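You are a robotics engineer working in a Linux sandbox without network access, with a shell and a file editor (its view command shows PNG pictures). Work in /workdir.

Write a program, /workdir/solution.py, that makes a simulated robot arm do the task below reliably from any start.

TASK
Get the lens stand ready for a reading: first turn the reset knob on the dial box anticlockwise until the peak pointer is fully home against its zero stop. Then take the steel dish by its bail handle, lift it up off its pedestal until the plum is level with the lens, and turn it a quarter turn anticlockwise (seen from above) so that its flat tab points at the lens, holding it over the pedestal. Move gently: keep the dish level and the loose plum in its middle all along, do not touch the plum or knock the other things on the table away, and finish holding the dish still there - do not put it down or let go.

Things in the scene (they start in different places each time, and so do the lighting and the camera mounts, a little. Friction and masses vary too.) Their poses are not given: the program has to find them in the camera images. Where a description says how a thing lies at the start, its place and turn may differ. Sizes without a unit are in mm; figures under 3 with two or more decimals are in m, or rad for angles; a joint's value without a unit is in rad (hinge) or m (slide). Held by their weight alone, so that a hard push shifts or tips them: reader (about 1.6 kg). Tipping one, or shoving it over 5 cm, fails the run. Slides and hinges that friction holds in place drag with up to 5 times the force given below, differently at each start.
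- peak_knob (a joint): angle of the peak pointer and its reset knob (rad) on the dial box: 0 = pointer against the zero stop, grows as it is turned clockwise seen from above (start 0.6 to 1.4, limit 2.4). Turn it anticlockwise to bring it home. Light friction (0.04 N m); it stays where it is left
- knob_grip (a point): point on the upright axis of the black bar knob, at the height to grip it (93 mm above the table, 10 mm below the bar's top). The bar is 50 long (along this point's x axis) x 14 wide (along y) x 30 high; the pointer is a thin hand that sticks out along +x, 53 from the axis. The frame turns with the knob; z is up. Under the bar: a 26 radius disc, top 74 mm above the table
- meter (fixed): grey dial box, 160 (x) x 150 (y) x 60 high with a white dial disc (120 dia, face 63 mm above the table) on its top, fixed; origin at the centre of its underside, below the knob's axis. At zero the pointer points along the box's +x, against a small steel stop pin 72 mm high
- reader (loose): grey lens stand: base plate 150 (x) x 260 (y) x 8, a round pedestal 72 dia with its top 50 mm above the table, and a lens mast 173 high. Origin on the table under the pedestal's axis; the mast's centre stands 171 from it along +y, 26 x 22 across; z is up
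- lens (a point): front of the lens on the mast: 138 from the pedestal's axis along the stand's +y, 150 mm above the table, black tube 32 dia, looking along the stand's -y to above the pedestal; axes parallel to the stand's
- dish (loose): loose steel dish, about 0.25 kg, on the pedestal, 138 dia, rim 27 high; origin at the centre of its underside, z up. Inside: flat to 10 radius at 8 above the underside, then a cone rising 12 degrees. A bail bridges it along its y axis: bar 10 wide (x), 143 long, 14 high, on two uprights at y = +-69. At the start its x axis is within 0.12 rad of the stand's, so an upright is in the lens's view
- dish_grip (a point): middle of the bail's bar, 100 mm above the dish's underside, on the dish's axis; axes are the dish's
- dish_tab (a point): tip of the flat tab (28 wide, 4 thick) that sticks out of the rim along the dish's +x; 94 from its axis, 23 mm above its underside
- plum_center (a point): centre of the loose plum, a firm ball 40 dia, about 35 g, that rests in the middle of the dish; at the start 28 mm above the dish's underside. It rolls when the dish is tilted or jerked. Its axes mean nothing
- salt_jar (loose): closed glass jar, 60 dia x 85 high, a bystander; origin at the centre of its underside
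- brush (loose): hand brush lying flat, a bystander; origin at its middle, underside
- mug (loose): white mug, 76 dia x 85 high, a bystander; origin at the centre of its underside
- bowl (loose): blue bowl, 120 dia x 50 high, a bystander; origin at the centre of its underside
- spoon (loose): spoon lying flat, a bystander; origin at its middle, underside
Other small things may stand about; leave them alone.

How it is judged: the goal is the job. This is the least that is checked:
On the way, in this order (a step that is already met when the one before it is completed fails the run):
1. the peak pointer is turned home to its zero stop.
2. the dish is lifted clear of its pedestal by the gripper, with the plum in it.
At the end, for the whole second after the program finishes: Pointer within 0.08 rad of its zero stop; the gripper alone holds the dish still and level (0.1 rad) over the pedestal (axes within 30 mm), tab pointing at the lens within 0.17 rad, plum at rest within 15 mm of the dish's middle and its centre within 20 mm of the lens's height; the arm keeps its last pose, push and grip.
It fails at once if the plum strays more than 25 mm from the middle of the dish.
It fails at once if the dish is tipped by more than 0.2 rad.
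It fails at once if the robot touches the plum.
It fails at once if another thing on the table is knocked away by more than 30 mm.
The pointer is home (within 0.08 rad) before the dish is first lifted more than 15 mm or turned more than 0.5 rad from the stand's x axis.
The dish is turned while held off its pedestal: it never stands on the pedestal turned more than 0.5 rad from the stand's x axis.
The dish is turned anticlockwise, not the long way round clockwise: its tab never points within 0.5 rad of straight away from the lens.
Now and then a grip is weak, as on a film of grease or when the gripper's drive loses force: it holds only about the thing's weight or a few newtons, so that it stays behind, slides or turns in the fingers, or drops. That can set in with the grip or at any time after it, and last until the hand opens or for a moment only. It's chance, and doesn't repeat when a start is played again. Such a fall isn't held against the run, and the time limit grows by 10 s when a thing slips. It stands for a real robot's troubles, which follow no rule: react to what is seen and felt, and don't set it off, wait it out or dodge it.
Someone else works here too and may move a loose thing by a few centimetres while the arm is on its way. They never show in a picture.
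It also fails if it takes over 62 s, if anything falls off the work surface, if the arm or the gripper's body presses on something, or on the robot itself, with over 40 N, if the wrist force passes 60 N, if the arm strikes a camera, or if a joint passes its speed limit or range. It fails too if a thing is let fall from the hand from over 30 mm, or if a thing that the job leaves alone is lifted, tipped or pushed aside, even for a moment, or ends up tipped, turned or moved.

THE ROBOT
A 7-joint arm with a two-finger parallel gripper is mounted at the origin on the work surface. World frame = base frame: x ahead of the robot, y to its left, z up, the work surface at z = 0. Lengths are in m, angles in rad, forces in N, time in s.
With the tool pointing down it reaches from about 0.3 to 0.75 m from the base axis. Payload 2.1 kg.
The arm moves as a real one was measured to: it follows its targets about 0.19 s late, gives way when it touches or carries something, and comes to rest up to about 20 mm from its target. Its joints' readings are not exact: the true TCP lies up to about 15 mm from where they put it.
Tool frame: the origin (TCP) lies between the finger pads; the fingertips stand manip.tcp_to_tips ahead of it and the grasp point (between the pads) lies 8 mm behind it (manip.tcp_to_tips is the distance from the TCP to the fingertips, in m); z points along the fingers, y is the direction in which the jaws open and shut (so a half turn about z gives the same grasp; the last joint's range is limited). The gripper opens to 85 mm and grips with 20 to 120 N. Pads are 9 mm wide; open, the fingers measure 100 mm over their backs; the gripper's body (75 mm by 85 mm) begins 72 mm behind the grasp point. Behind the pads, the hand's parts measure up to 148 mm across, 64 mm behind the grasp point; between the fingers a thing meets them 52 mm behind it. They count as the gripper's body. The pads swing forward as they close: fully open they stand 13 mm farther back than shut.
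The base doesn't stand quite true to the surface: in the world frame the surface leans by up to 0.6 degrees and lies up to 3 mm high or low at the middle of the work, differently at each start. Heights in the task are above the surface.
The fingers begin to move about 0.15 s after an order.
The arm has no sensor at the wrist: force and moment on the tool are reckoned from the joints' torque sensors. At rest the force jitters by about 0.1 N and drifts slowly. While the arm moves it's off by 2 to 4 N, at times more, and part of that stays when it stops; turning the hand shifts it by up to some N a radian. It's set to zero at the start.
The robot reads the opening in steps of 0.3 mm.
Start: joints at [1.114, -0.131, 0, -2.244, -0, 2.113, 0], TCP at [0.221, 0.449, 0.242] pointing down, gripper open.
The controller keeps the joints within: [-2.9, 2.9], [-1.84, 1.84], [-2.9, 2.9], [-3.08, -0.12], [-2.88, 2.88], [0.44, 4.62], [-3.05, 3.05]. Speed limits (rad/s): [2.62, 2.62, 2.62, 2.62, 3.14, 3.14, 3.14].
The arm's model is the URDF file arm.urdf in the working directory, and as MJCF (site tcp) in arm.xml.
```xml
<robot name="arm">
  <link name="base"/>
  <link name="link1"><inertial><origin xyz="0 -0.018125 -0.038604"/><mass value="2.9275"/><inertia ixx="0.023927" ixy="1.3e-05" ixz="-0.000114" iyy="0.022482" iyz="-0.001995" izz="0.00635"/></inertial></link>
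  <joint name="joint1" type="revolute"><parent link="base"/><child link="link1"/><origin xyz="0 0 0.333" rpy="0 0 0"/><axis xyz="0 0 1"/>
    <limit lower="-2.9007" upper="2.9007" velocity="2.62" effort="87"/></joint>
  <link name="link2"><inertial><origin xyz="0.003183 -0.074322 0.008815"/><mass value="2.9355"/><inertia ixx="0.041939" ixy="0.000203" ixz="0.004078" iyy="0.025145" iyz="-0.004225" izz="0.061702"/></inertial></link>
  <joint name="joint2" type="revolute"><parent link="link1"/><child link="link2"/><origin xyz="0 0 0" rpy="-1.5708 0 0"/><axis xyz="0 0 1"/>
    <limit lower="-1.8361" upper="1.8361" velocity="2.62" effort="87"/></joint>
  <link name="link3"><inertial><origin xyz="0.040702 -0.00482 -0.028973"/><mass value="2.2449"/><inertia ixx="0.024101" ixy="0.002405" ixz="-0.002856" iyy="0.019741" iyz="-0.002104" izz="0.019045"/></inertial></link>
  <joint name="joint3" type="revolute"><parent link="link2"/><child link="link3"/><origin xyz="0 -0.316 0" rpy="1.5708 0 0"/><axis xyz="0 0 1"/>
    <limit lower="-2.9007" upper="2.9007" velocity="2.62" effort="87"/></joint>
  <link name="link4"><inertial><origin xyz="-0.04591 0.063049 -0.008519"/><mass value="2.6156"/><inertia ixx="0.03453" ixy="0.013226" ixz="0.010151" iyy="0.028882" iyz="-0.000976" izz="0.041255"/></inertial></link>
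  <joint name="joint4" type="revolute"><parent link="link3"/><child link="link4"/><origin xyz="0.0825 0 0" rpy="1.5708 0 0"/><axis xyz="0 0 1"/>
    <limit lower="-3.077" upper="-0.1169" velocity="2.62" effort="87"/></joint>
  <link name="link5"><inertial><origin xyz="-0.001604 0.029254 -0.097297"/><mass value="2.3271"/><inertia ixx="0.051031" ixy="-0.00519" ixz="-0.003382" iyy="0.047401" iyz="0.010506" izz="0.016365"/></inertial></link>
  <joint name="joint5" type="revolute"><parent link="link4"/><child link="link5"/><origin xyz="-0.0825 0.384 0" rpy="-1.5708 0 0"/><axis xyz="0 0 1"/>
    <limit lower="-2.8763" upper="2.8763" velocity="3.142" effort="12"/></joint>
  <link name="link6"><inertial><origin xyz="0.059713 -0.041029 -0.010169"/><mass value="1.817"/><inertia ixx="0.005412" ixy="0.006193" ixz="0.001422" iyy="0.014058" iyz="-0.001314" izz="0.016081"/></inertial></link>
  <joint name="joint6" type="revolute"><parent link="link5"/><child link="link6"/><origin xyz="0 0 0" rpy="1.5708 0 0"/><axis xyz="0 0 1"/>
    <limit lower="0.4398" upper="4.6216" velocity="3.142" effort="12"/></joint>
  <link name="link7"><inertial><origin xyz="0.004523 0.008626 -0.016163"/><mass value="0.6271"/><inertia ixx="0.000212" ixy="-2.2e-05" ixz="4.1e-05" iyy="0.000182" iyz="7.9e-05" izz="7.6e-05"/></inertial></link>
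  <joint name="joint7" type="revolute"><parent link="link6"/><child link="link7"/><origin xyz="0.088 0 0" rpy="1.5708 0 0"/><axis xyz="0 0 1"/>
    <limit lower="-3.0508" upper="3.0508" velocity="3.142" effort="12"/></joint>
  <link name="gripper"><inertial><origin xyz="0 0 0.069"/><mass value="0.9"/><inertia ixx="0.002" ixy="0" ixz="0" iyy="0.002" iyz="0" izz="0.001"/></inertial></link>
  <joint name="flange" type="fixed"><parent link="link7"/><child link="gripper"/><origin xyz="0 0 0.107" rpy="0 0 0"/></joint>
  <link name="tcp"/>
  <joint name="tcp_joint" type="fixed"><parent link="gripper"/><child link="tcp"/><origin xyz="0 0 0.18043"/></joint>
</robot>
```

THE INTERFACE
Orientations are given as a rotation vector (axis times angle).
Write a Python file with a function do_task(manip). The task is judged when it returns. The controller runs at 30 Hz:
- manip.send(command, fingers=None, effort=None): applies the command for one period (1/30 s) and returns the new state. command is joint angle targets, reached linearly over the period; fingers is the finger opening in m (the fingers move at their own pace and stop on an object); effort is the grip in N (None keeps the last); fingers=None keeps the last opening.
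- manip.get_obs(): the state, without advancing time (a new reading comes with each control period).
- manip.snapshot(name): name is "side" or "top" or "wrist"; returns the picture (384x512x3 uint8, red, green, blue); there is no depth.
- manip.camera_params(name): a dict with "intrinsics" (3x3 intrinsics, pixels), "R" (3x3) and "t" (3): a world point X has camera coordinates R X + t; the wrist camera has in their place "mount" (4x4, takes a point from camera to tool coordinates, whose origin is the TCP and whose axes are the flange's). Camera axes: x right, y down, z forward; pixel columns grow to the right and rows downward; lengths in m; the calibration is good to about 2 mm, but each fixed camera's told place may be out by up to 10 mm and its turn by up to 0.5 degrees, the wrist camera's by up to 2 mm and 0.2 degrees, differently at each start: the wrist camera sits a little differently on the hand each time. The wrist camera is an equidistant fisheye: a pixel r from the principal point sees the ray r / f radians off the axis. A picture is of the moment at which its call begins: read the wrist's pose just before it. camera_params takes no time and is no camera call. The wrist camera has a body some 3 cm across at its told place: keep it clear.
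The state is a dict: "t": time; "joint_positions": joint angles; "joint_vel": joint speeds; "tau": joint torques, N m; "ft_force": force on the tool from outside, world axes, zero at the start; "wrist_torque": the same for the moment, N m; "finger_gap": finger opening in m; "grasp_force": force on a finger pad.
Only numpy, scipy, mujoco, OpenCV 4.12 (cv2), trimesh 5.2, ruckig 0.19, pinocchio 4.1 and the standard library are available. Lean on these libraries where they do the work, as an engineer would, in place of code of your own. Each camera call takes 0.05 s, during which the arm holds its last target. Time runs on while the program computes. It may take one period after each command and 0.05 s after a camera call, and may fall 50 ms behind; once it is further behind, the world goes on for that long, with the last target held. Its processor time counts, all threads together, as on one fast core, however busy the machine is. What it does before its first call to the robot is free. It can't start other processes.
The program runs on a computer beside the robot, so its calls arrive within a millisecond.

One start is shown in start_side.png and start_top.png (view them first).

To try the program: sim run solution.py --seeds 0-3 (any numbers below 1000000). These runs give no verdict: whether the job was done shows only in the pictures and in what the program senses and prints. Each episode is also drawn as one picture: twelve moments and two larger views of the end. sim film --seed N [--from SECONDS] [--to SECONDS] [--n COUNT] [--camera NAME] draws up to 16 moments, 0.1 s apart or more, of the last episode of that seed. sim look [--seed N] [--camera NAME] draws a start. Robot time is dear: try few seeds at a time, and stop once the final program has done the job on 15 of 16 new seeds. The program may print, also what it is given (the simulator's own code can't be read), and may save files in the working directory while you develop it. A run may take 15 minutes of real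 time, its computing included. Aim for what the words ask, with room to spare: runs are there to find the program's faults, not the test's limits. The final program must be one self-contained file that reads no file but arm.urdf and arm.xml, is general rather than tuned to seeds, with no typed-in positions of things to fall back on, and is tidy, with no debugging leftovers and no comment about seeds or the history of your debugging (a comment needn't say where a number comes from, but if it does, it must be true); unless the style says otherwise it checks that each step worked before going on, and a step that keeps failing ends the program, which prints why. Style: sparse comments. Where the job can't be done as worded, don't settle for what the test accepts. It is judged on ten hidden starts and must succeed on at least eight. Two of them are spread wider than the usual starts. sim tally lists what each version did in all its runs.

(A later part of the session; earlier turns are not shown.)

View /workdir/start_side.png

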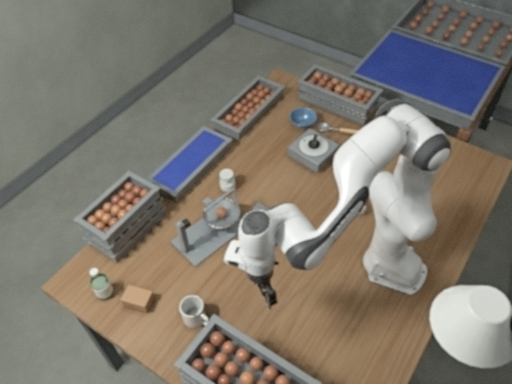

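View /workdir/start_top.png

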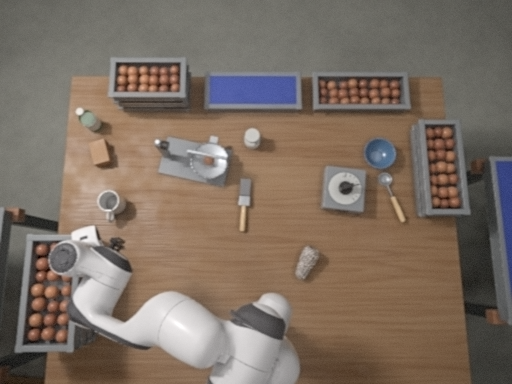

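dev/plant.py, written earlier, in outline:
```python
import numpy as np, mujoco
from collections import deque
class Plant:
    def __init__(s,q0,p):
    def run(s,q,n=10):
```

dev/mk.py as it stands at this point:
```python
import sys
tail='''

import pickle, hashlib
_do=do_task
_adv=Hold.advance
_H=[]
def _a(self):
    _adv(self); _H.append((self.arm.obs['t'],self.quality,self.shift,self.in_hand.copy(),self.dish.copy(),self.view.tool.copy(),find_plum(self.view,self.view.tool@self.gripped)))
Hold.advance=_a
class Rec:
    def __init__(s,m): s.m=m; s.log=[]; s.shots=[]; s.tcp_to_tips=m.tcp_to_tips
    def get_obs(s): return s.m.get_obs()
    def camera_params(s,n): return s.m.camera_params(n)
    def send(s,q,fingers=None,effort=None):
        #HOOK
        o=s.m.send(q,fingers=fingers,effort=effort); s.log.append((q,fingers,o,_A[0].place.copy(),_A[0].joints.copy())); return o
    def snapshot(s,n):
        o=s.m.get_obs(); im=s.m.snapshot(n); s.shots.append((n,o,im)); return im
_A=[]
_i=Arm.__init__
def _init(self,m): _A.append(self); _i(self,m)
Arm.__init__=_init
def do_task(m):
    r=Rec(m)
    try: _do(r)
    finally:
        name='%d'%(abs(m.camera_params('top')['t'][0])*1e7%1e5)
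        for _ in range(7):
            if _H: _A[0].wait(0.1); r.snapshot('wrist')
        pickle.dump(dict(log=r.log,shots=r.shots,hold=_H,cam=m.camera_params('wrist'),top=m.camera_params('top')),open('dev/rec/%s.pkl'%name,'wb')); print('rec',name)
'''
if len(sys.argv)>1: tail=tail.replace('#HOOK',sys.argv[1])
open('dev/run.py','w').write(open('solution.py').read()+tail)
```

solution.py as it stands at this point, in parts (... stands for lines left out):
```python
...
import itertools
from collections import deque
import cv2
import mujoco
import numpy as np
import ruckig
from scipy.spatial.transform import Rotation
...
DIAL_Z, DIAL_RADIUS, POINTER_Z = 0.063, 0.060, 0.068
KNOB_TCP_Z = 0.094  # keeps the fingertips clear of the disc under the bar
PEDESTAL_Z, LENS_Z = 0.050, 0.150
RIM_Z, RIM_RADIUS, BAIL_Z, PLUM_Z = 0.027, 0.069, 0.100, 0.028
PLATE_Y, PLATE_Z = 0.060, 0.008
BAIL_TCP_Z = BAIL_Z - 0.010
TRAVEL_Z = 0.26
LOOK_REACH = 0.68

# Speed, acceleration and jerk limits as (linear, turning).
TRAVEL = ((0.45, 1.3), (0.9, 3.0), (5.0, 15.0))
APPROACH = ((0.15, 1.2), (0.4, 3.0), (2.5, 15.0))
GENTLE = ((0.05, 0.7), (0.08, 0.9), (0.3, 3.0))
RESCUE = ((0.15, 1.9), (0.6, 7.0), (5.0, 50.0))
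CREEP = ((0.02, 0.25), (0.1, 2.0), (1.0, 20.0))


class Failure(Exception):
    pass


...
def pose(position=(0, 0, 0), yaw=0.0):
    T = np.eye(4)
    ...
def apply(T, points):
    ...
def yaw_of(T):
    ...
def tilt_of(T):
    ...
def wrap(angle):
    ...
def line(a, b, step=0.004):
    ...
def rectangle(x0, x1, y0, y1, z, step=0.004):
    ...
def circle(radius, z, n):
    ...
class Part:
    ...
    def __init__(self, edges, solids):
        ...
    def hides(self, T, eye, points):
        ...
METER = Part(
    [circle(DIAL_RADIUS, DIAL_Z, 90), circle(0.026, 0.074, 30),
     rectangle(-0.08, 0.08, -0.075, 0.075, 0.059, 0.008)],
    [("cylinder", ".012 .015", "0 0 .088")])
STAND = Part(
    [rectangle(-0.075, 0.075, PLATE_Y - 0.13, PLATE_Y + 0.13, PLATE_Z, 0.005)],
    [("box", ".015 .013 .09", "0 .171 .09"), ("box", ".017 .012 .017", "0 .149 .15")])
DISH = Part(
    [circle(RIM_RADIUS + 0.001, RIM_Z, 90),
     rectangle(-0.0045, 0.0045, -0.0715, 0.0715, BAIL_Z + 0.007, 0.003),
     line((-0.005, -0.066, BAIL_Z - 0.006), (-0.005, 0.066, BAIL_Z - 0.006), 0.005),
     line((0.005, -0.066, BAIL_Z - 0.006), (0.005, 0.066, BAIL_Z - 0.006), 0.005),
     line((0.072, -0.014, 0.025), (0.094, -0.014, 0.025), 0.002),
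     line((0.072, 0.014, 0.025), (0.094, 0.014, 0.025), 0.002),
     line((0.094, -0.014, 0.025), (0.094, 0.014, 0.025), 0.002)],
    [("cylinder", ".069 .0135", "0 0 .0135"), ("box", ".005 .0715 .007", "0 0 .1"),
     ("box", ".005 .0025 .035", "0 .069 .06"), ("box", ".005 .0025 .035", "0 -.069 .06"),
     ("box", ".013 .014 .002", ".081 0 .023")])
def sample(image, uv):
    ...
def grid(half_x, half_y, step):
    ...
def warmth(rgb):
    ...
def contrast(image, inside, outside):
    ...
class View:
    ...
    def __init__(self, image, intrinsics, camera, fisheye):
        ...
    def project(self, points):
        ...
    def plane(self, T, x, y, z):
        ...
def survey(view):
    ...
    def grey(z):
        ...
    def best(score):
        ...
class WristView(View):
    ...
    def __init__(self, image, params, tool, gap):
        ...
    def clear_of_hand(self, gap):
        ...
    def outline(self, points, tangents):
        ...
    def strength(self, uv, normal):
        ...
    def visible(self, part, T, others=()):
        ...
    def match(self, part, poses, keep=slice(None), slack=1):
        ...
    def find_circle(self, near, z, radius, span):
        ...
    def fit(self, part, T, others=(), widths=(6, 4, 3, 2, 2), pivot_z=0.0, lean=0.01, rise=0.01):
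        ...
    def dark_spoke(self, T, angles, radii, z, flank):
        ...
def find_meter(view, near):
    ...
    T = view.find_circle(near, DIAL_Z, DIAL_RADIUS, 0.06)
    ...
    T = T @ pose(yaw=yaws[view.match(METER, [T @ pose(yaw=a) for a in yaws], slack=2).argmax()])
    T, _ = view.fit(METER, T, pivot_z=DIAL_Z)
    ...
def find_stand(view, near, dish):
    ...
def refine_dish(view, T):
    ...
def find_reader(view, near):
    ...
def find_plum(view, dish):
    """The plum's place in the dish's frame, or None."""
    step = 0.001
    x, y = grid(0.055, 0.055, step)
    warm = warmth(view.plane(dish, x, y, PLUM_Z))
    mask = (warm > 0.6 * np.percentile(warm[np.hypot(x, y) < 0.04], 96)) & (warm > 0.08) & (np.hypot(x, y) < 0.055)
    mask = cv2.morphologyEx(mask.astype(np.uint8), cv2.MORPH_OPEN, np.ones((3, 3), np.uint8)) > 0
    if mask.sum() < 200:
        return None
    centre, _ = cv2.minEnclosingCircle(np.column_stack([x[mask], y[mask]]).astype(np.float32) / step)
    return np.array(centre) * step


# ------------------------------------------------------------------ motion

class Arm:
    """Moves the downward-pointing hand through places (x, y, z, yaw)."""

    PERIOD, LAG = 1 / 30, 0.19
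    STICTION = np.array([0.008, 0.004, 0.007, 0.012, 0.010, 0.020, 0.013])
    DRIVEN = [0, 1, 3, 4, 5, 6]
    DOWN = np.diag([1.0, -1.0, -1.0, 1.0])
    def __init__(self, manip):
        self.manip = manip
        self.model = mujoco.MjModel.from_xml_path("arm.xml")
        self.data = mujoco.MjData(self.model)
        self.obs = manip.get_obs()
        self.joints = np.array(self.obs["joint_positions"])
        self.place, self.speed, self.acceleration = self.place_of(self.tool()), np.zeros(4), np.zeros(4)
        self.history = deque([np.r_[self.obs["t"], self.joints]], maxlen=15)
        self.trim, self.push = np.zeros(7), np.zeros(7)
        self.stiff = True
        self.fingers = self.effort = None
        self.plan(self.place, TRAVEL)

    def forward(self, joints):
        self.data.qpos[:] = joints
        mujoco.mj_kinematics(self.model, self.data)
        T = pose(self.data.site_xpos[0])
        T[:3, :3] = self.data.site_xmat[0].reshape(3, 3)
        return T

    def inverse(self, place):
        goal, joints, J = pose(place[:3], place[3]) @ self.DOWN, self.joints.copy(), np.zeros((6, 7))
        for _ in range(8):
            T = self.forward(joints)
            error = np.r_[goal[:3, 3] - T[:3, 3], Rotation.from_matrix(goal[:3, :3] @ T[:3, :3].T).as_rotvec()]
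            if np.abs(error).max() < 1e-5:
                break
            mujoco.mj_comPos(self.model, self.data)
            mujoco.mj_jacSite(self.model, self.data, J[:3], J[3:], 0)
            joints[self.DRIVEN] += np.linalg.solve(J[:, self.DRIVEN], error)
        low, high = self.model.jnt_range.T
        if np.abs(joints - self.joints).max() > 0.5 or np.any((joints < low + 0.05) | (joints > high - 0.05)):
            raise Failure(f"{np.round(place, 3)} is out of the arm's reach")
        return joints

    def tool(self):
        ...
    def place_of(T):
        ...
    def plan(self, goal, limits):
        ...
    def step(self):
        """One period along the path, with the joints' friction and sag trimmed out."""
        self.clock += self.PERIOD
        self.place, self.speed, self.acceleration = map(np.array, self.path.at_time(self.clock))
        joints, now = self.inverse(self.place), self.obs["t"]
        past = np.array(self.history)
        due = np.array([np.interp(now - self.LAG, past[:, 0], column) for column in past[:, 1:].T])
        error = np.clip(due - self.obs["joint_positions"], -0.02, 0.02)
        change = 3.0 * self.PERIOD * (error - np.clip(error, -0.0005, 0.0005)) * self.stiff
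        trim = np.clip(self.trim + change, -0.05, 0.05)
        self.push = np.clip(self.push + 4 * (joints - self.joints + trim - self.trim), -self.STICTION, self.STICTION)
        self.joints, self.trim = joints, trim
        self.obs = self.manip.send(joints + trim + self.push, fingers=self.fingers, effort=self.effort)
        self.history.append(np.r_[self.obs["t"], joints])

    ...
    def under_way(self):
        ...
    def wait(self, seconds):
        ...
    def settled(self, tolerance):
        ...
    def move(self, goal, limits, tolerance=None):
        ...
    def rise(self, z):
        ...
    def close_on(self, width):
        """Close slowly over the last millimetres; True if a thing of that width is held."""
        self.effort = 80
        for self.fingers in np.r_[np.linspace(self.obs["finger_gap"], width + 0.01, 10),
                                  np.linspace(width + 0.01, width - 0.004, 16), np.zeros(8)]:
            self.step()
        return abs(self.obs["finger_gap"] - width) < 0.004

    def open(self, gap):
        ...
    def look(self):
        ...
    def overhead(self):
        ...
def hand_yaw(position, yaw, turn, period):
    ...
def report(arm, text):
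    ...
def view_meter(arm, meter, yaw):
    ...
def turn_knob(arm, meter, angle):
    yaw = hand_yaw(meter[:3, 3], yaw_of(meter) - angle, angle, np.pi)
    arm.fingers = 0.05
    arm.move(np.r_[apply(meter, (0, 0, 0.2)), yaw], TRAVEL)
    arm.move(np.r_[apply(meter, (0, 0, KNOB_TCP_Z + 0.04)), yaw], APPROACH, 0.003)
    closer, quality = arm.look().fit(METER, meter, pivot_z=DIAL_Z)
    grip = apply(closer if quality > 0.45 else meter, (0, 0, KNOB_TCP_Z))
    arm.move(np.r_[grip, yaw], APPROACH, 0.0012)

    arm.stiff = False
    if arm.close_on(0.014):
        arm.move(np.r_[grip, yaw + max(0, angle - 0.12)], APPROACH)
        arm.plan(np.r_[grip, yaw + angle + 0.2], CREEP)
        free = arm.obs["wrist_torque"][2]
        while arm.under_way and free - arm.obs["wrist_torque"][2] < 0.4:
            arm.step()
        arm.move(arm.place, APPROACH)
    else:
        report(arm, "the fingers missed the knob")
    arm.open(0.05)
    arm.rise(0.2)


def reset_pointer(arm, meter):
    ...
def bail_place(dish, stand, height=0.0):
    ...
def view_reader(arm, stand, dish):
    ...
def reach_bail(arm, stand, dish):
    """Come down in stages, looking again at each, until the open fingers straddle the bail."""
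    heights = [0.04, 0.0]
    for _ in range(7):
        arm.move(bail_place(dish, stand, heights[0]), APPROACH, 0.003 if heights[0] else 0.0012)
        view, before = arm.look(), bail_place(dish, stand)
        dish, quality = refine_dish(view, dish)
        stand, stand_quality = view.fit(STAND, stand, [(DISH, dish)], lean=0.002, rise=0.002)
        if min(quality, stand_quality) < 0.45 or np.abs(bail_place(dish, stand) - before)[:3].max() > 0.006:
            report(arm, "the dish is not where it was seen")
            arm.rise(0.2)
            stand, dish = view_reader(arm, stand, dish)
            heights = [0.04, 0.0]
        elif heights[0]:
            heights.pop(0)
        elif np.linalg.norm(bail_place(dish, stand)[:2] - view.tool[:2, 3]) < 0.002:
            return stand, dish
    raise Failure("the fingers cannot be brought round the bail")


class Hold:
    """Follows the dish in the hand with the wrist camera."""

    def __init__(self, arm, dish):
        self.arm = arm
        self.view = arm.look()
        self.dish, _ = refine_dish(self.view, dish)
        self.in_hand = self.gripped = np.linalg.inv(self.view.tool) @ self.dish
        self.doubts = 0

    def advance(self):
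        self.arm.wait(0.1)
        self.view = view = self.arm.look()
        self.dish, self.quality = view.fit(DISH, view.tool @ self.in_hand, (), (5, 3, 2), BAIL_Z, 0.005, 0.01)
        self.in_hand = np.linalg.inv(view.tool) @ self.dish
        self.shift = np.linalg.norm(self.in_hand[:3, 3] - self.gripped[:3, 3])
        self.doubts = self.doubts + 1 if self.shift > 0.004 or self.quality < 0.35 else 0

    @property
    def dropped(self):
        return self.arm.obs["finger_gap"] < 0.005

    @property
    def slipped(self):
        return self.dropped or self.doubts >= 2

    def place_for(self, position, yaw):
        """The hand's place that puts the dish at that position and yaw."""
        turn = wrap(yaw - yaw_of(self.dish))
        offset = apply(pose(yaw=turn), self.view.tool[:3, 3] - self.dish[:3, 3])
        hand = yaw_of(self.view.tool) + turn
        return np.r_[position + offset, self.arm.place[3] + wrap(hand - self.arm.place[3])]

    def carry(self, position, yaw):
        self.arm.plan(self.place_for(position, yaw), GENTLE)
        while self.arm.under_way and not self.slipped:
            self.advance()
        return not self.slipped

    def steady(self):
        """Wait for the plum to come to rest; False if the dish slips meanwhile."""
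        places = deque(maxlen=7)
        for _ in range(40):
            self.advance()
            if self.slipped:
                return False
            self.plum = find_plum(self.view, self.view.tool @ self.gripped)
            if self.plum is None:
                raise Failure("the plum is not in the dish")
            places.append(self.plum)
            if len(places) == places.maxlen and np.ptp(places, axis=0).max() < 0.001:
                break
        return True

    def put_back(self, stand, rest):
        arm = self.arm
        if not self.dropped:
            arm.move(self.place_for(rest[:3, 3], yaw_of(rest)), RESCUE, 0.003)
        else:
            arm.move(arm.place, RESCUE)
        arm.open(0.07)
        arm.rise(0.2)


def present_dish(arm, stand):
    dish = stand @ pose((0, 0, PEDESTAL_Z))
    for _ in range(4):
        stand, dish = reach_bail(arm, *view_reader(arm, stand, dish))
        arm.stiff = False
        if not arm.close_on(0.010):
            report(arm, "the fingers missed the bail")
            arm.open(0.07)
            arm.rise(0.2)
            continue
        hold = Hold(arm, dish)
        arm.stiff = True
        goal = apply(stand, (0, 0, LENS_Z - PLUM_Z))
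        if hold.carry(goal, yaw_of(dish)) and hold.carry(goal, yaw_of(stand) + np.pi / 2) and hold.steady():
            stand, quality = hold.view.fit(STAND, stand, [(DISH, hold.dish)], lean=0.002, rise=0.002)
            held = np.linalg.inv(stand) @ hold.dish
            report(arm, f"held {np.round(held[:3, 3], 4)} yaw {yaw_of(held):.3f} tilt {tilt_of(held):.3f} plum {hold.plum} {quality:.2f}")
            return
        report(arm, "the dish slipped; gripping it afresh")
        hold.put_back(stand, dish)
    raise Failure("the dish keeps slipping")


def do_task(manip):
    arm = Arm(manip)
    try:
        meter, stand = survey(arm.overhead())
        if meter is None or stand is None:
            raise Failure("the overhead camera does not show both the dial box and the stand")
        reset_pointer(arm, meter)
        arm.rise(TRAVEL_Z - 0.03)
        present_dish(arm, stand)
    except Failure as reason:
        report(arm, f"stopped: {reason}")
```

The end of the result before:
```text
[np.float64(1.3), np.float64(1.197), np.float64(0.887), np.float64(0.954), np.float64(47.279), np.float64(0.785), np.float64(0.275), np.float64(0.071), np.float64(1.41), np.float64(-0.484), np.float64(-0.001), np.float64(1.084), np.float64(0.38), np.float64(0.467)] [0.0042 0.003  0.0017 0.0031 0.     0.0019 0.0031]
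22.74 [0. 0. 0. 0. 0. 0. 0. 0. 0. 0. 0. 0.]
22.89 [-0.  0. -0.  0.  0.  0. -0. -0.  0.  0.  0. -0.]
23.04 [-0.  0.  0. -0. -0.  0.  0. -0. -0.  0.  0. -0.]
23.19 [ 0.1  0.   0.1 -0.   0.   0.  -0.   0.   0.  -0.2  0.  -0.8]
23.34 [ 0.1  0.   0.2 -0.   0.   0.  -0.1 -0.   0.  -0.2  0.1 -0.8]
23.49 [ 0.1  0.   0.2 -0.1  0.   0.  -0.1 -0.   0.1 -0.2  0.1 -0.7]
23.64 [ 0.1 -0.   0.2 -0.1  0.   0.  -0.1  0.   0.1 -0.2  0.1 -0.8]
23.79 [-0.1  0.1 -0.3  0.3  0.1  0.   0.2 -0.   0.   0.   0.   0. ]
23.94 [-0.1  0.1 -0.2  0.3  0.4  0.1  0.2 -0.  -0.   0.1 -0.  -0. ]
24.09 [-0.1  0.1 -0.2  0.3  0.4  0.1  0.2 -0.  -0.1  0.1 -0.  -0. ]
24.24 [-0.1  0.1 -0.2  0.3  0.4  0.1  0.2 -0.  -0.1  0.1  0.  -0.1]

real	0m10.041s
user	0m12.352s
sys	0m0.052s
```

```bash
cd /workdir; cat > dev/fit2.py <<'E'
import sys; sys.path.insert(0,'dev')
from plant import *
import pickle
from scipy.optimize import least_squares
def make(q0,x):
    p=np.r_[x[:4],.6,x[4:13]]; P=Plant(q0,p)
    P.Kq=P.Kq*np.r_[x[13:17],1,x[17:19]]; P.Dq=P.Dq*np.r_[x[19:23],1,x[23:25]]; P.Kx[3:]*=x[25]; P.Dx[3:]*=x[26]; return P
if __name__=='__main__':
    np.set_printoptions(precision=4,suppress=True,linewidth=200)
    R=pickle.load(open('dev/rec/57884.pkl','rb'))['log']
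    Ls=[[(l[0],l[2]) for l in R if a<l[2]['t']<b] for a,b in ((0,8),(12,22))]+[[(l[1],l[2]) for l in pickle.load(open('dev/p1.pkl','rb'))['log']]]
    def f(p):
        r=[]
        for l in Ls:
            P=make(l[0][1]['joint_positions'],p); t=l[0][1]['t']
            for q,o in l[1:]:
                n=round((o['t']-t)*300)-10; t=o['t']
                if n>0: P.run(P.h[-1],n)
                r.append(P.run(q)-o['joint_positions'])
        return np.ravel(r)
    x0=np.r_[1.3,1.2,.9,.95,.8,.3,.06,1.4,-.5,.1,1,.6,.6,np.ones(14)]
    lo=np.full(27,1e-3); lo[7:10]=-5; hi=np.full(27,6.); hi[6]=.2
    r=least_squares(f,x0,bounds=(lo,hi),diff_step=.01,max_nfev=30,x_scale=np.abs(x0)); print(r.x,r.fun.reshape(-1,7).std(0)); np.save('dev/x.npy',r.x)
E
time python dev/fit2.py
```

```text
[ 0.8685  1.1814  0.8124  0.9748  0.9691  0.3812  0.0769  1.7131 -0.6724 -0.0128  0.9409  0.5332  0.95    1.3439  1.037   1.0195  0.9246  1.1778  0.8418  1.9544  1.1974  1.3993  1.1064  1.2616
  0.7929  1.4984  0.849 ] [0.0017 0.0017 0.002  0.0016 0.     0.0013 0.001 ]

real	1m21.617s
user	1m26.665s
sys	0m0.156s
```

```bash
cd /workdir; python - <<'E'
s=open('solution.py').read()
a=s.index("        change = 3.0 * self.PERIOD"); b=s.index("        self.history.append")
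s=s[:a]+'''        if self.stiff:
            gain = self.KI / (1 + (np.abs(joints - due).max() / self.GATE) ** 2)
            self.trim = np.clip(self.trim + gain * self.PERIOD * error, -0.05, 0.05)
        self.push = np.clip(self.push + self.KP * (joints - self.joints), -self.STICTION, self.STICTION)
        self.joints = joints
        self.obs = self.manip.send(joints + self.trim + self.push, fingers=self.fingers, effort=self.effort)
'''+s[b:]
open('solution.py','w').write(s)
E
cat > dev/tune.py <<'E'
import sys; sys.path[:0]=['dev','.']
from fit2 import *
from solution import *
import multiprocessing as mp
x=np.load('dev/x.npy')
class Fake:
    def __init__(s,k):
        y=x.copy(); y[:6]*=k; s.P=make(np.array([1.114,-.131,0,-2.244,0,2.113,0]),y)
    def get_obs(s): return dict(t=s.P.t,joint_positions=s.P.d.qpos.copy(),joint_vel=s.P.d.qvel.copy())
    def send(s,q,**k): s.P.run(q); return s.get_obs()
S0=Arm.STICTION.copy()
def test(a):
    Arm.KI,Arm.GATE,Arm.KP,sc=a; Arm.STICTION=S0*sc; E=[];TT=[];Lf=[]
    for k in (.6,1,1.4):
      for kx,ky,dx,dy in ((.6,.17,.53,-.17),(.45,-.3,.5,.28)):
        A=Arm(Fake(k))
        def mv(g,l,tol):
            A.move(np.array(g),l,tol); 
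            if tol==.0012: A.wait(.2); E.append(np.linalg.norm(A.tool()[:3,3]-g[:3])*1e3)
        mv([kx+.06,ky-.03,.23,-.2],TRAVEL,.005);mv([kx,ky,.2,-.7],TRAVEL,None);mv([kx,ky,.135,-.7],APPROACH,.003);mv([kx+.001,ky+.003,.095,-.7],APPROACH,.0012)
        mv([kx,ky,.23,.3],APPROACH,None);mv([dx+.005,dy+.01,.26,-1.9],TRAVEL,.005);mv([dx,dy,.18,-1.8],APPROACH,.003);mv([dx-.001,dy+.002,.14,-1.8],APPROACH,.0012)
        TT.append(A.obs['t']); A.manip.P.load[2]=-2.8; m=0;mx=0
        for g in ([dx,dy,.212,-1.8],[dx,dy,.212,-.3]):
            A.plan(g,GENTLE)
            while A.under_way: A.step(); T=A.tool(); m=max(m,tilt_of(T)); mx=max(mx,np.hypot(*(T[:2,3]-g[:2])))
        Lf.append((m,mx*1e3))
    return a,np.mean(E).round(2),np.max(E).round(2),np.mean(TT).round(1),np.max(Lf,0).round(3)
with mp.Pool(4) as p:
    for r in p.map(test,list(itertools.product((1.5,2.2,3),(.02,.1),(2,5),(.7,1,1.3)))): print(*r)
E
OMP_NUM_THREADS=1 python dev/tune.py
```

```text
(1.5, 0.02, 2, 0.7) 2.92 6.01 15.4 [ 0.035 14.612]
(1.5, 0.02, 2, 1) 2.9 5.45 15.7 [ 0.033 15.192]
(1.5, 0.02, 2, 1.3) 2.96 6.48 16.0 [ 0.03  14.482]
(1.5, 0.02, 5, 0.7) 2.98 6.39 15.4 [ 0.034 13.941]
(1.5, 0.02, 5, 1) 3.13 6.71 15.6 [ 0.032 14.13 ]
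(1.5, 0.02, 5, 1.3) 3.17 5.92 15.9 [ 0.03 14.71]
(1.5, 0.1, 2, 0.7) 2.42 4.03 14.8 [ 0.034 10.667]
(1.5, 0.1, 2, 1) 2.86 6.65 15.1 [ 0.032 14.22 ]
(1.5, 0.1, 2, 1.3) 2.68 7.27 15.5 [ 0.029 13.515]
(1.5, 0.1, 5, 0.7) 2.47 4.91 14.7 [ 0.033 10.003]
(1.5, 0.1, 5, 1) 3.02 7.55 15.0 [ 0.028 12.968]
(1.5, 0.1, 5, 1.3) 2.77 7.7 15.3 [ 0.026 13.307]
(2.2, 0.02, 2, 0.7) 2.42 6.09 15.1 [ 0.033 15.642]
(2.2, 0.02, 2, 1) 2.57 8.62 15.2 [ 0.03  15.336]
(2.2, 0.02, 2, 1.3) 2.8 9.06 15.5 [ 0.026 15.174]
(2.2, 0.02, 5, 0.7) 2.24 6.1 15.0 [ 0.033 14.564]
(2.2, 0.02, 5, 1) 2.46 7.92 15.1 [ 0.03  15.155]
(2.2, 0.02, 5, 1.3) 2.67 8.03 15.3 [ 0.028 15.667]
(2.2, 0.1, 2, 0.7) 2.44 5.69 14.9 [ 0.031 14.204]
(2.2, 0.1, 2, 1) 2.43 6.2 15.0 [ 0.029 13.483]
(2.2, 0.1, 2, 1.3) 2.41 5.76 15.1 [ 0.029 12.569]
(2.2, 0.1, 5, 0.7) 2.31 5.29 14.8 [ 0.029 13.802]
(2.2, 0.1, 5, 1) 2.43 5.32 14.8 [ 0.028 14.448]
(2.2, 0.1, 5, 1.3) 2.41 5.26 14.9 [ 0.026 14.843]
(3, 0.02, 2, 0.7) 2.7 8.22 14.9 [ 0.036 13.672]
(3, 0.02, 2, 1) 2.69 7.86 15.0 [ 0.035 13.02 ]
(3, 0.02, 2, 1.3) 2.55 7.38 15.3 [ 0.032 12.516]
(3, 0.02, 5, 0.7) 2.5 7.42 14.7 [ 0.035 13.983]
(3, 0.02, 5, 1) 2.94 7.03 15.0 [ 0.032 14.319]
(3, 0.02, 5, 1.3) 2.82 6.64 15.4 [ 0.032 14.575]
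(3, 0.1, 2, 0.7) 2.71 5.31 15.0 [ 0.035 10.374]
(3, 0.1, 2, 1) 2.64 5.19 15.2 [0.034 9.036]
(3, 0.1, 2, 1.3) 2.66 5.46 15.1 [0.018 8.967]
(3, 0.1, 5, 0.7) 2.83 5.33 15.0 [ 0.028 11.097]
(3, 0.1, 5, 1) 2.89 5.21 15.3 [ 0.032 11.389]
(3, 0.1, 5, 1.3) 2.85 5.55 15.1 [ 0.026 11.597]
```

```bash
cd /workdir; python - <<'E'
s=open('solution.py').read()
a=s.index("        error = np.clip(due"); b=s.index("        self.history.append")
s=s[:a]+'''        J = self.jacobian()
        stiffness = np.diag(self.JOINT_STIFFNESS) + J.T * self.TOOL_STIFFNESS @ J
        damping = np.diag(self.JOINT_DAMPING) + J.T * self.TOOL_DAMPING @ J
        error = due - self.obs["joint_positions"]
        if self.stiff:
            self.trim = np.clip(self.trim + self.KI * self.PERIOD * stiffness @ error, -self.TRIM, self.TRIM)
        change = joints - self.joints
        self.push = np.clip(self.push + change / self.KP, -1, 1)
        torque = self.trim + self.push * self.FRICTION + damping @ change / self.PERIOD * self.FF
        self.joints = joints
        self.obs = self.manip.send(joints + np.linalg.solve(stiffness, torque) + self.P * error * self.stiff, fingers=self.fingers, effort=self.effort)
'''+s[b:]
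s=s.replace('''    STICTION = np.array([0.008, 0.004, 0.007, 0.012, 0.010, 0.020, 0.013])
''','''    JOINT_STIFFNESS, TOOL_STIFFNESS = np.array([50, 30, 50, 25, 35, 28, 9]), np.repeat([400, 12], 3)
    JOINT_DAMPING, TOOL_DAMPING = np.array([7, 6.5, 6, 5, 3, 2.4, 0.8]), np.repeat([35, 1.6], 3)
    FRICTION = np.array([0.85, 1.15, 0.8, 0.95, 0.8, 0.95, 0.38])
    TRIM = 5
''')
s=s.replace("        goal, joints, J = pose(place[:3], place[3]) @ self.DOWN, self.joints.copy(), np.zeros((6, 7))","        goal, joints = pose(place[:3], place[3]) @ self.DOWN, self.joints.copy()")
s=s.replace('''            mujoco.mj_comPos(self.model, self.data)
            mujoco.mj_jacSite(self.model, self.data, J[:3], J[3:], 0)
''','').replace("J[:, self.DRIVEN]","self.jacobian()[:, self.DRIVEN]")
s=s.replace("    def inverse(",'''    def jacobian(self):
        """At the joints last given to forward()."""
        J = np.zeros((6, 7))
        mujoco.mj_comPos(self.model, self.data)
        mujoco.mj_jacSite(self.model, self.data, J[:3], J[3:], 0)
        return J

    def inverse(''')
open('solution.py','w').write(s)
s=open('dev/tune.py').read()
s=s.replace("S0=Arm.STICTION.copy()","S0=Arm.FRICTION.copy()").replace("Arm.KI,Arm.GATE,Arm.KP,sc=a; Arm.STICTION=S0*sc;","Arm.KI,Arm.P,Arm.KP,sc,(Arm.FF,Arm.LAG)=a; Arm.FRICTION=S0*sc;").replace("(.6,1,1.4)","(.75,1,1.25)")
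s=s.replace("(1.5,2.2,3),(.02,.1),(2,5),(.7,1,1.3)","(1.5,2.5),(0,.4),(.001,.004),(.7,1),((0,.19),(.5,.12),(1,.06))")
open('dev/tune.py','w').write(s)
E
OMP_NUM_THREADS=1 python dev/tune.py
```

```text
(1.5, 0, 0.001, 0.7, (0, 0.19)) 2.32 4.04 16.2 [0.016 5.012]
(1.5, 0, 0.001, 0.7, (0.5, 0.12)) 2.47 4.82 16.3 [0.019 5.704]
(1.5, 0, 0.001, 0.7, (1, 0.06)) 2.24 4.28 16.1 [0.018 5.205]
(1.5, 0, 0.001, 1, (0, 0.19)) 2.17 5.06 16.2 [0.014 5.902]
(1.5, 0, 0.001, 1, (0.5, 0.12)) 2.25 4.95 16.3 [0.014 5.467]
(1.5, 0, 0.001, 1, (1, 0.06)) 2.4 5.62 16.1 [0.01  6.367]
(1.5, 0, 0.004, 0.7, (0, 0.19)) 2.5 4.73 16.4 [0.02  5.821]
(1.5, 0, 0.004, 0.7, (0.5, 0.12)) 2.4 5.53 16.3 [0.019 5.325]
(1.5, 0, 0.004, 0.7, (1, 0.06)) 2.36 6.68 16.2 [0.017 7.173]
(1.5, 0, 0.004, 1, (0, 0.19)) 2.16 5.62 16.3 [0.015 6.991]
(1.5, 0, 0.004, 1, (0.5, 0.12)) 2.26 5.94 16.4 [0.01  6.581]
(1.5, 0, 0.004, 1, (1, 0.06)) 2.43 6.96 16.3 [0.01 7.99]
(1.5, 0.4, 0.001, 0.7, (0, 0.19)) 1.92 3.47 15.3 [0.014 5.037]
(1.5, 0.4, 0.001, 0.7, (0.5, 0.12)) 1.75 2.31 15.3 [0.011 4.453]
(1.5, 0.4, 0.001, 0.7, (1, 0.06)) 1.85 3.11 15.3 [0.014 5.037]
(1.5, 0.4, 0.001, 1, (0, 0.19)) 2.1 3.39 15.6 [0.011 4.366]
(1.5, 0.4, 0.001, 1, (0.5, 0.12)) 2.0 2.91 15.5 [0.014 4.184]
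(1.5, 0.4, 0.001, 1, (1, 0.06)) 2.14 3.89 15.6 [0.019 5.356]
(1.5, 0.4, 0.004, 0.7, (0, 0.19)) 1.87 3.53 15.3 [0.014 4.615]
(1.5, 0.4, 0.004, 0.7, (0.5, 0.12)) 1.61 2.08 15.4 [0.01  3.689]
(1.5, 0.4, 0.004, 0.7, (1, 0.06)) 1.62 2.29 15.4 [0.014 4.514]
(1.5, 0.4, 0.004, 1, (0, 0.19)) 1.84 3.52 15.7 [0.01  3.593]
(1.5, 0.4, 0.004, 1, (0.5, 0.12)) 1.66 1.97 15.9 [0.013 3.759]
(1.5, 0.4, 0.004, 1, (1, 0.06)) 1.48 2.51 15.5 [0.02 4.94]
(2.5, 0, 0.001, 0.7, (0, 0.19)) 2.06 2.94 15.8 [0.019 6.386]
(2.5, 0, 0.001, 0.7, (0.5, 0.12)) 2.47 3.28 15.8 [0.014 4.637]
(2.5, 0, 0.001, 0.7, (1, 0.06)) 2.69 4.73 16.0 [0.018 5.543]
(2.5, 0, 0.001, 1, (0, 0.19)) 1.89 2.76 15.8 [0.015 7.495]
(2.5, 0, 0.001, 1, (0.5, 0.12)) 2.26 3.36 16.0 [0.022 5.706]
(2.5, 0, 0.001, 1, (1, 0.06)) 3.04 5.09 16.2 [0.019 6.883]
(2.5, 0, 0.004, 0.7, (0, 0.19)) 1.94 3.14 15.8 [0.022 7.131]
(2.5, 0, 0.004, 0.7, (0.5, 0.12)) 2.22 3.31 15.9 [0.022 5.997]
(2.5, 0, 0.004, 0.7, (1, 0.06)) 2.72 4.56 16.0 [0.022 5.529]
(2.5, 0, 0.004, 1, (0, 0.19)) 1.75 2.84 15.9 [0.017 7.418]
(2.5, 0, 0.004, 1, (0.5, 0.12)) 2.21 4.01 15.8 [0.023 6.153]
(2.5, 0, 0.004, 1, (1, 0.06)) 3.04 5.14 16.0 [0.015 6.279]
(2.5, 0.4, 0.001, 0.7, (0, 0.19)) 1.89 3.09 15.1 [0.01  3.617]
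(2.5, 0.4, 0.001, 0.7, (0.5, 0.12)) 1.9 2.86 14.9 [0.016 5.408]
(2.5, 0.4, 0.001, 0.7, (1, 0.06)) 1.92 3.3 14.9 [0.022 6.755]
(2.5, 0.4, 0.001, 1, (0, 0.19)) 1.95 3.38 15.1 [0.017 4.403]
(2.5, 0.4, 0.001, 1, (0.5, 0.12)) 2.13 3.59 15.0 [0.023 6.281]
(2.5, 0.4, 0.001, 1, (1, 0.06)) 1.98 3.57 15.2 [0.027 7.309]
(2.5, 0.4, 0.004, 0.7, (0, 0.19)) 1.69 2.37 15.2 [0.011 3.895]
(2.5, 0.4, 0.004, 0.7, (0.5, 0.12)) 1.91 2.57 15.0 [0.016 5.137]
(2.5, 0.4, 0.004, 0.7, (1, 0.06)) 1.83 3.01 14.9 [0.019 5.581]
(2.5, 0.4, 0.004, 1, (0, 0.19)) 1.74 2.57 15.2 [0.017 4.877]
(2.5, 0.4, 0.004, 1, (0.5, 0.12)) 1.93 2.54 15.2 [0.021 6.027]
(2.5, 0.4, 0.004, 1, (1, 0.06)) 1.79 3.0 14.8 [0.025 6.552]
```

```bash
cd /workdir; python - <<'E'
s=open('solution.py').read()
a=s.index("        J = self.jacobian()\n        stiff"); b=s.index("        self.history.append")
s=s[:a]+'''        J = self.jacobian()
        stiffness = np.diag(self.JOINT_STIFFNESS) + J.T * self.TOOL_STIFFNESS @ J
        if self.correcting:
            self.error = np.clip(due - self.obs["joint_positions"], -0.03, 0.03)
            self.trim = np.clip(self.trim + 2 * self.PERIOD * stiffness @ self.error, -4, 4)
        self.heading = np.clip(self.heading + (joints - self.joints) / 0.003, -1, 1)
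        self.joints = joints
        command = joints + 0.4 * self.error + np.linalg.solve(stiffness, self.trim + self.heading * self.FRICTION)
        self.obs = self.manip.send(command, fingers=self.fingers, effort=self.effort)
'''+s[b:]
a=s.index("    JOINT_DAMPING"); b=s.index("    DRIVEN")
s=s[:a]+"    FRICTION = np.array([0.7, 0.9, 0.65, 0.75, 0.6, 0.75, 0.3])\n"+s[b:]
s=s.replace("    JOINT_STIFFNESS, TOOL","    # Approximate stiffness and joint friction, fitted to the arm's response.\n    JOINT_STIFFNESS, TOOL")
s=s.replace("self.trim, self.push = np.zeros(7), np.zeros(7)","self.error, self.trim, self.heading = np.zeros((3, 7))").replace(".stiff ",".correcting ")
s=s.replace("abs(self.obs[\"finger_gap\"] - width) < 0.004","abs(self.obs[\"finger_gap\"] - (width - 0.002)) < 0.004")
s=s.replace("CREEP = ((0.02, 0.25)","CREEP = ((0.02, 0.18)").replace("max(0, angle - 0.12)","max(0, angle - 0.06)")
s=s.replace('''< 0.4:
            arm.step()
        arm.move(arm.place, APPROACH)''','''< 0.35:
            arm.step()
        arm.move(arm.place - (0, 0, 0, 0.03), APPROACH)''')
a=s.index("class Hold"); b=s.index("def do_task")
s=s[:a]+'''class Hold:
    """Carries the gripped dish and follows it with the wrist camera."""

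    def __init__(self, arm, dish):
        self.arm = arm
        self.view = arm.look()
        self.dish, _ = refine_dish(self.view, dish)
        self.in_hand = self.gripped = np.linalg.inv(self.view.tool) @ self.dish
        self.doubts = 0

    def advance(self):
        self.arm.wait(0.1)
        self.view = view = self.arm.look()
        guess = self.gripped.copy()
        guess[:3, 3] = self.in_hand[:3, 3]
        self.dish, self.quality = view.fit(DISH, view.tool @ guess, (), (5, 3, 2), RIM_Z, lean=0.003)
        self.in_hand = np.linalg.inv(view.tool) @ self.dish
        self.shift = np.linalg.norm(self.in_hand[:3, 3] - self.gripped[:3, 3])
        self.doubts = self.doubts + 1 if self.shift > 0.004 or self.quality < 0.3 else 0

    @property
    def dropped(self):
        return self.arm.obs["finger_gap"] < 0.004

    @property
    def slipped(self):
        return self.dropped or self.doubts >= 2

    def place_for(self, position, yaw):
        """The hand's place that puts the dish at that position and yaw."""
        turn = wrap(yaw - yaw_of(self.dish))
        offset = apply(pose(yaw=turn), self.view.tool[:3, 3] - self.dish[:3, 3])
        hand = yaw_of(self.view.tool) + turn
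        return np.r_[position + offset, self.arm.place[3] + wrap(hand - self.arm.place[3])]

    def carry(self, position, yaw):
        self.arm.correcting = True
        self.arm.plan(self.place_for(position, yaw), GENTLE)
        while self.arm.under_way and not self.slipped:
            self.advance()
        return not self.slipped

    def steady(self):
        """Hold still until the plum rests; returns its place, or None if the dish slips."""
        places = deque(maxlen=7)
        for i in range(40):
            self.arm.correcting = i < 4
            self.advance()
            if self.slipped:
                return None
            plum = find_plum(self.view, self.view.tool @ self.gripped)
            if plum is None:
                raise Failure("the plum is not in the dish")
            places.append(plum)
            if i > 8 and not self.doubts and np.ptp(places, axis=0).max() < 0.001:
                return plum
        raise Failure("the plum does not come to rest")

    def put_back(self, rest):
        arm = self.arm
        arm.move(arm.place if self.dropped else self.place_for(rest[:3, 3], yaw_of(rest)), RESCUE, 0.003)
        arm.open(0.07)
        arm.rise(0.2)


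def show_to_lens(hold, stand):
    """Lift the dish, turn it and check the result; False if it slips."""
    goal = (0, 0, LENS_Z - PLUM_Z)
    if not hold.carry(apply(stand, goal), yaw_of(hold.dish)):
        return False
    for _ in range(3):
        plum = hold.steady() if hold.carry(apply(stand, goal), yaw_of(stand) + np.pi / 2) else None
        if plum is None:
            return False
        seen, quality = find_stand(hold.view, stand, hold.dish)
        stand = seen if quality > 0.4 else stand
        held = np.linalg.inv(stand) @ hold.dish
        off, aim = held[:3, 3] - goal, wrap(yaw_of(held) - np.pi / 2)
        report(hold.arm, f"dish off by {np.round(off * 1000, 1)} mm, tab by {aim:.3f} rad, "
                         f"tilt {tilt_of(held):.3f} rad, plum {np.hypot(*plum) * 1000:.1f} mm from the middle")
        if np.hypot(*plum) > 0.015 or tilt_of(held) > 0.08:
            raise Failure("the dish is not level with the plum in its middle")
        if np.hypot(*off[:2]) < 0.012 and abs(off[2]) < 0.008 and abs(aim) < 0.06:
            return True
    raise Failure("the dish cannot be brought in line with the lens")


def present_dish(arm, stand):
    dish = stand @ pose((0, 0, PEDESTAL_Z))
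    for _ in range(4):
        stand, dish = reach_bail(arm, *view_reader(arm, stand, dish))
        arm.correcting = False
        if not arm.close_on(0.010):
            report(arm, "the fingers missed the bail")
            arm.open(0.07)
            arm.rise(0.2)
            continue
        hold = Hold(arm, dish)
        if show_to_lens(hold, stand):
            return
        report(arm, "the dish slipped; gripping it afresh")
        hold.put_back(dish)
    raise Failure("the dish cannot be held")


'''+s[b:]
s=s.replace("        present_dish(arm, stand)\n    except","        present_dish(arm, stand)\n        report(arm, \"done\")\n    except")
s=s.replace("< 0.45 or np.abs","< 0.35 or np.abs").replace("< 0.002:\n            return stand","< 0.0025:\n            return stand")
open('solution.py','w').write(s)
E
python dev/mk.py; sim run dev/run.py --seeds 1
```

```text
seed 1: ran (34.75 s, 0.28 s of it while the program computed)
  peaks (forces smoothed over 0.04 s; joint_speed as a share of its limit): {'wrist_N': 7.09, 'joint_speed': 0.64}
  printed:
      3.3 s  pointer at 0.903 rad
     15.5 s  pointer at -0.003 rad
     32.2 s  dish off by [-3.6  0.9  0.8] mm, tab by -0.001 rad, tilt 0.003 rad, plum 8.1 mm from the middle
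     32.2 s  done
    rec 41349
seed 1 drawn, picture: /workdir/pics/film_4_1.png
1 run
```

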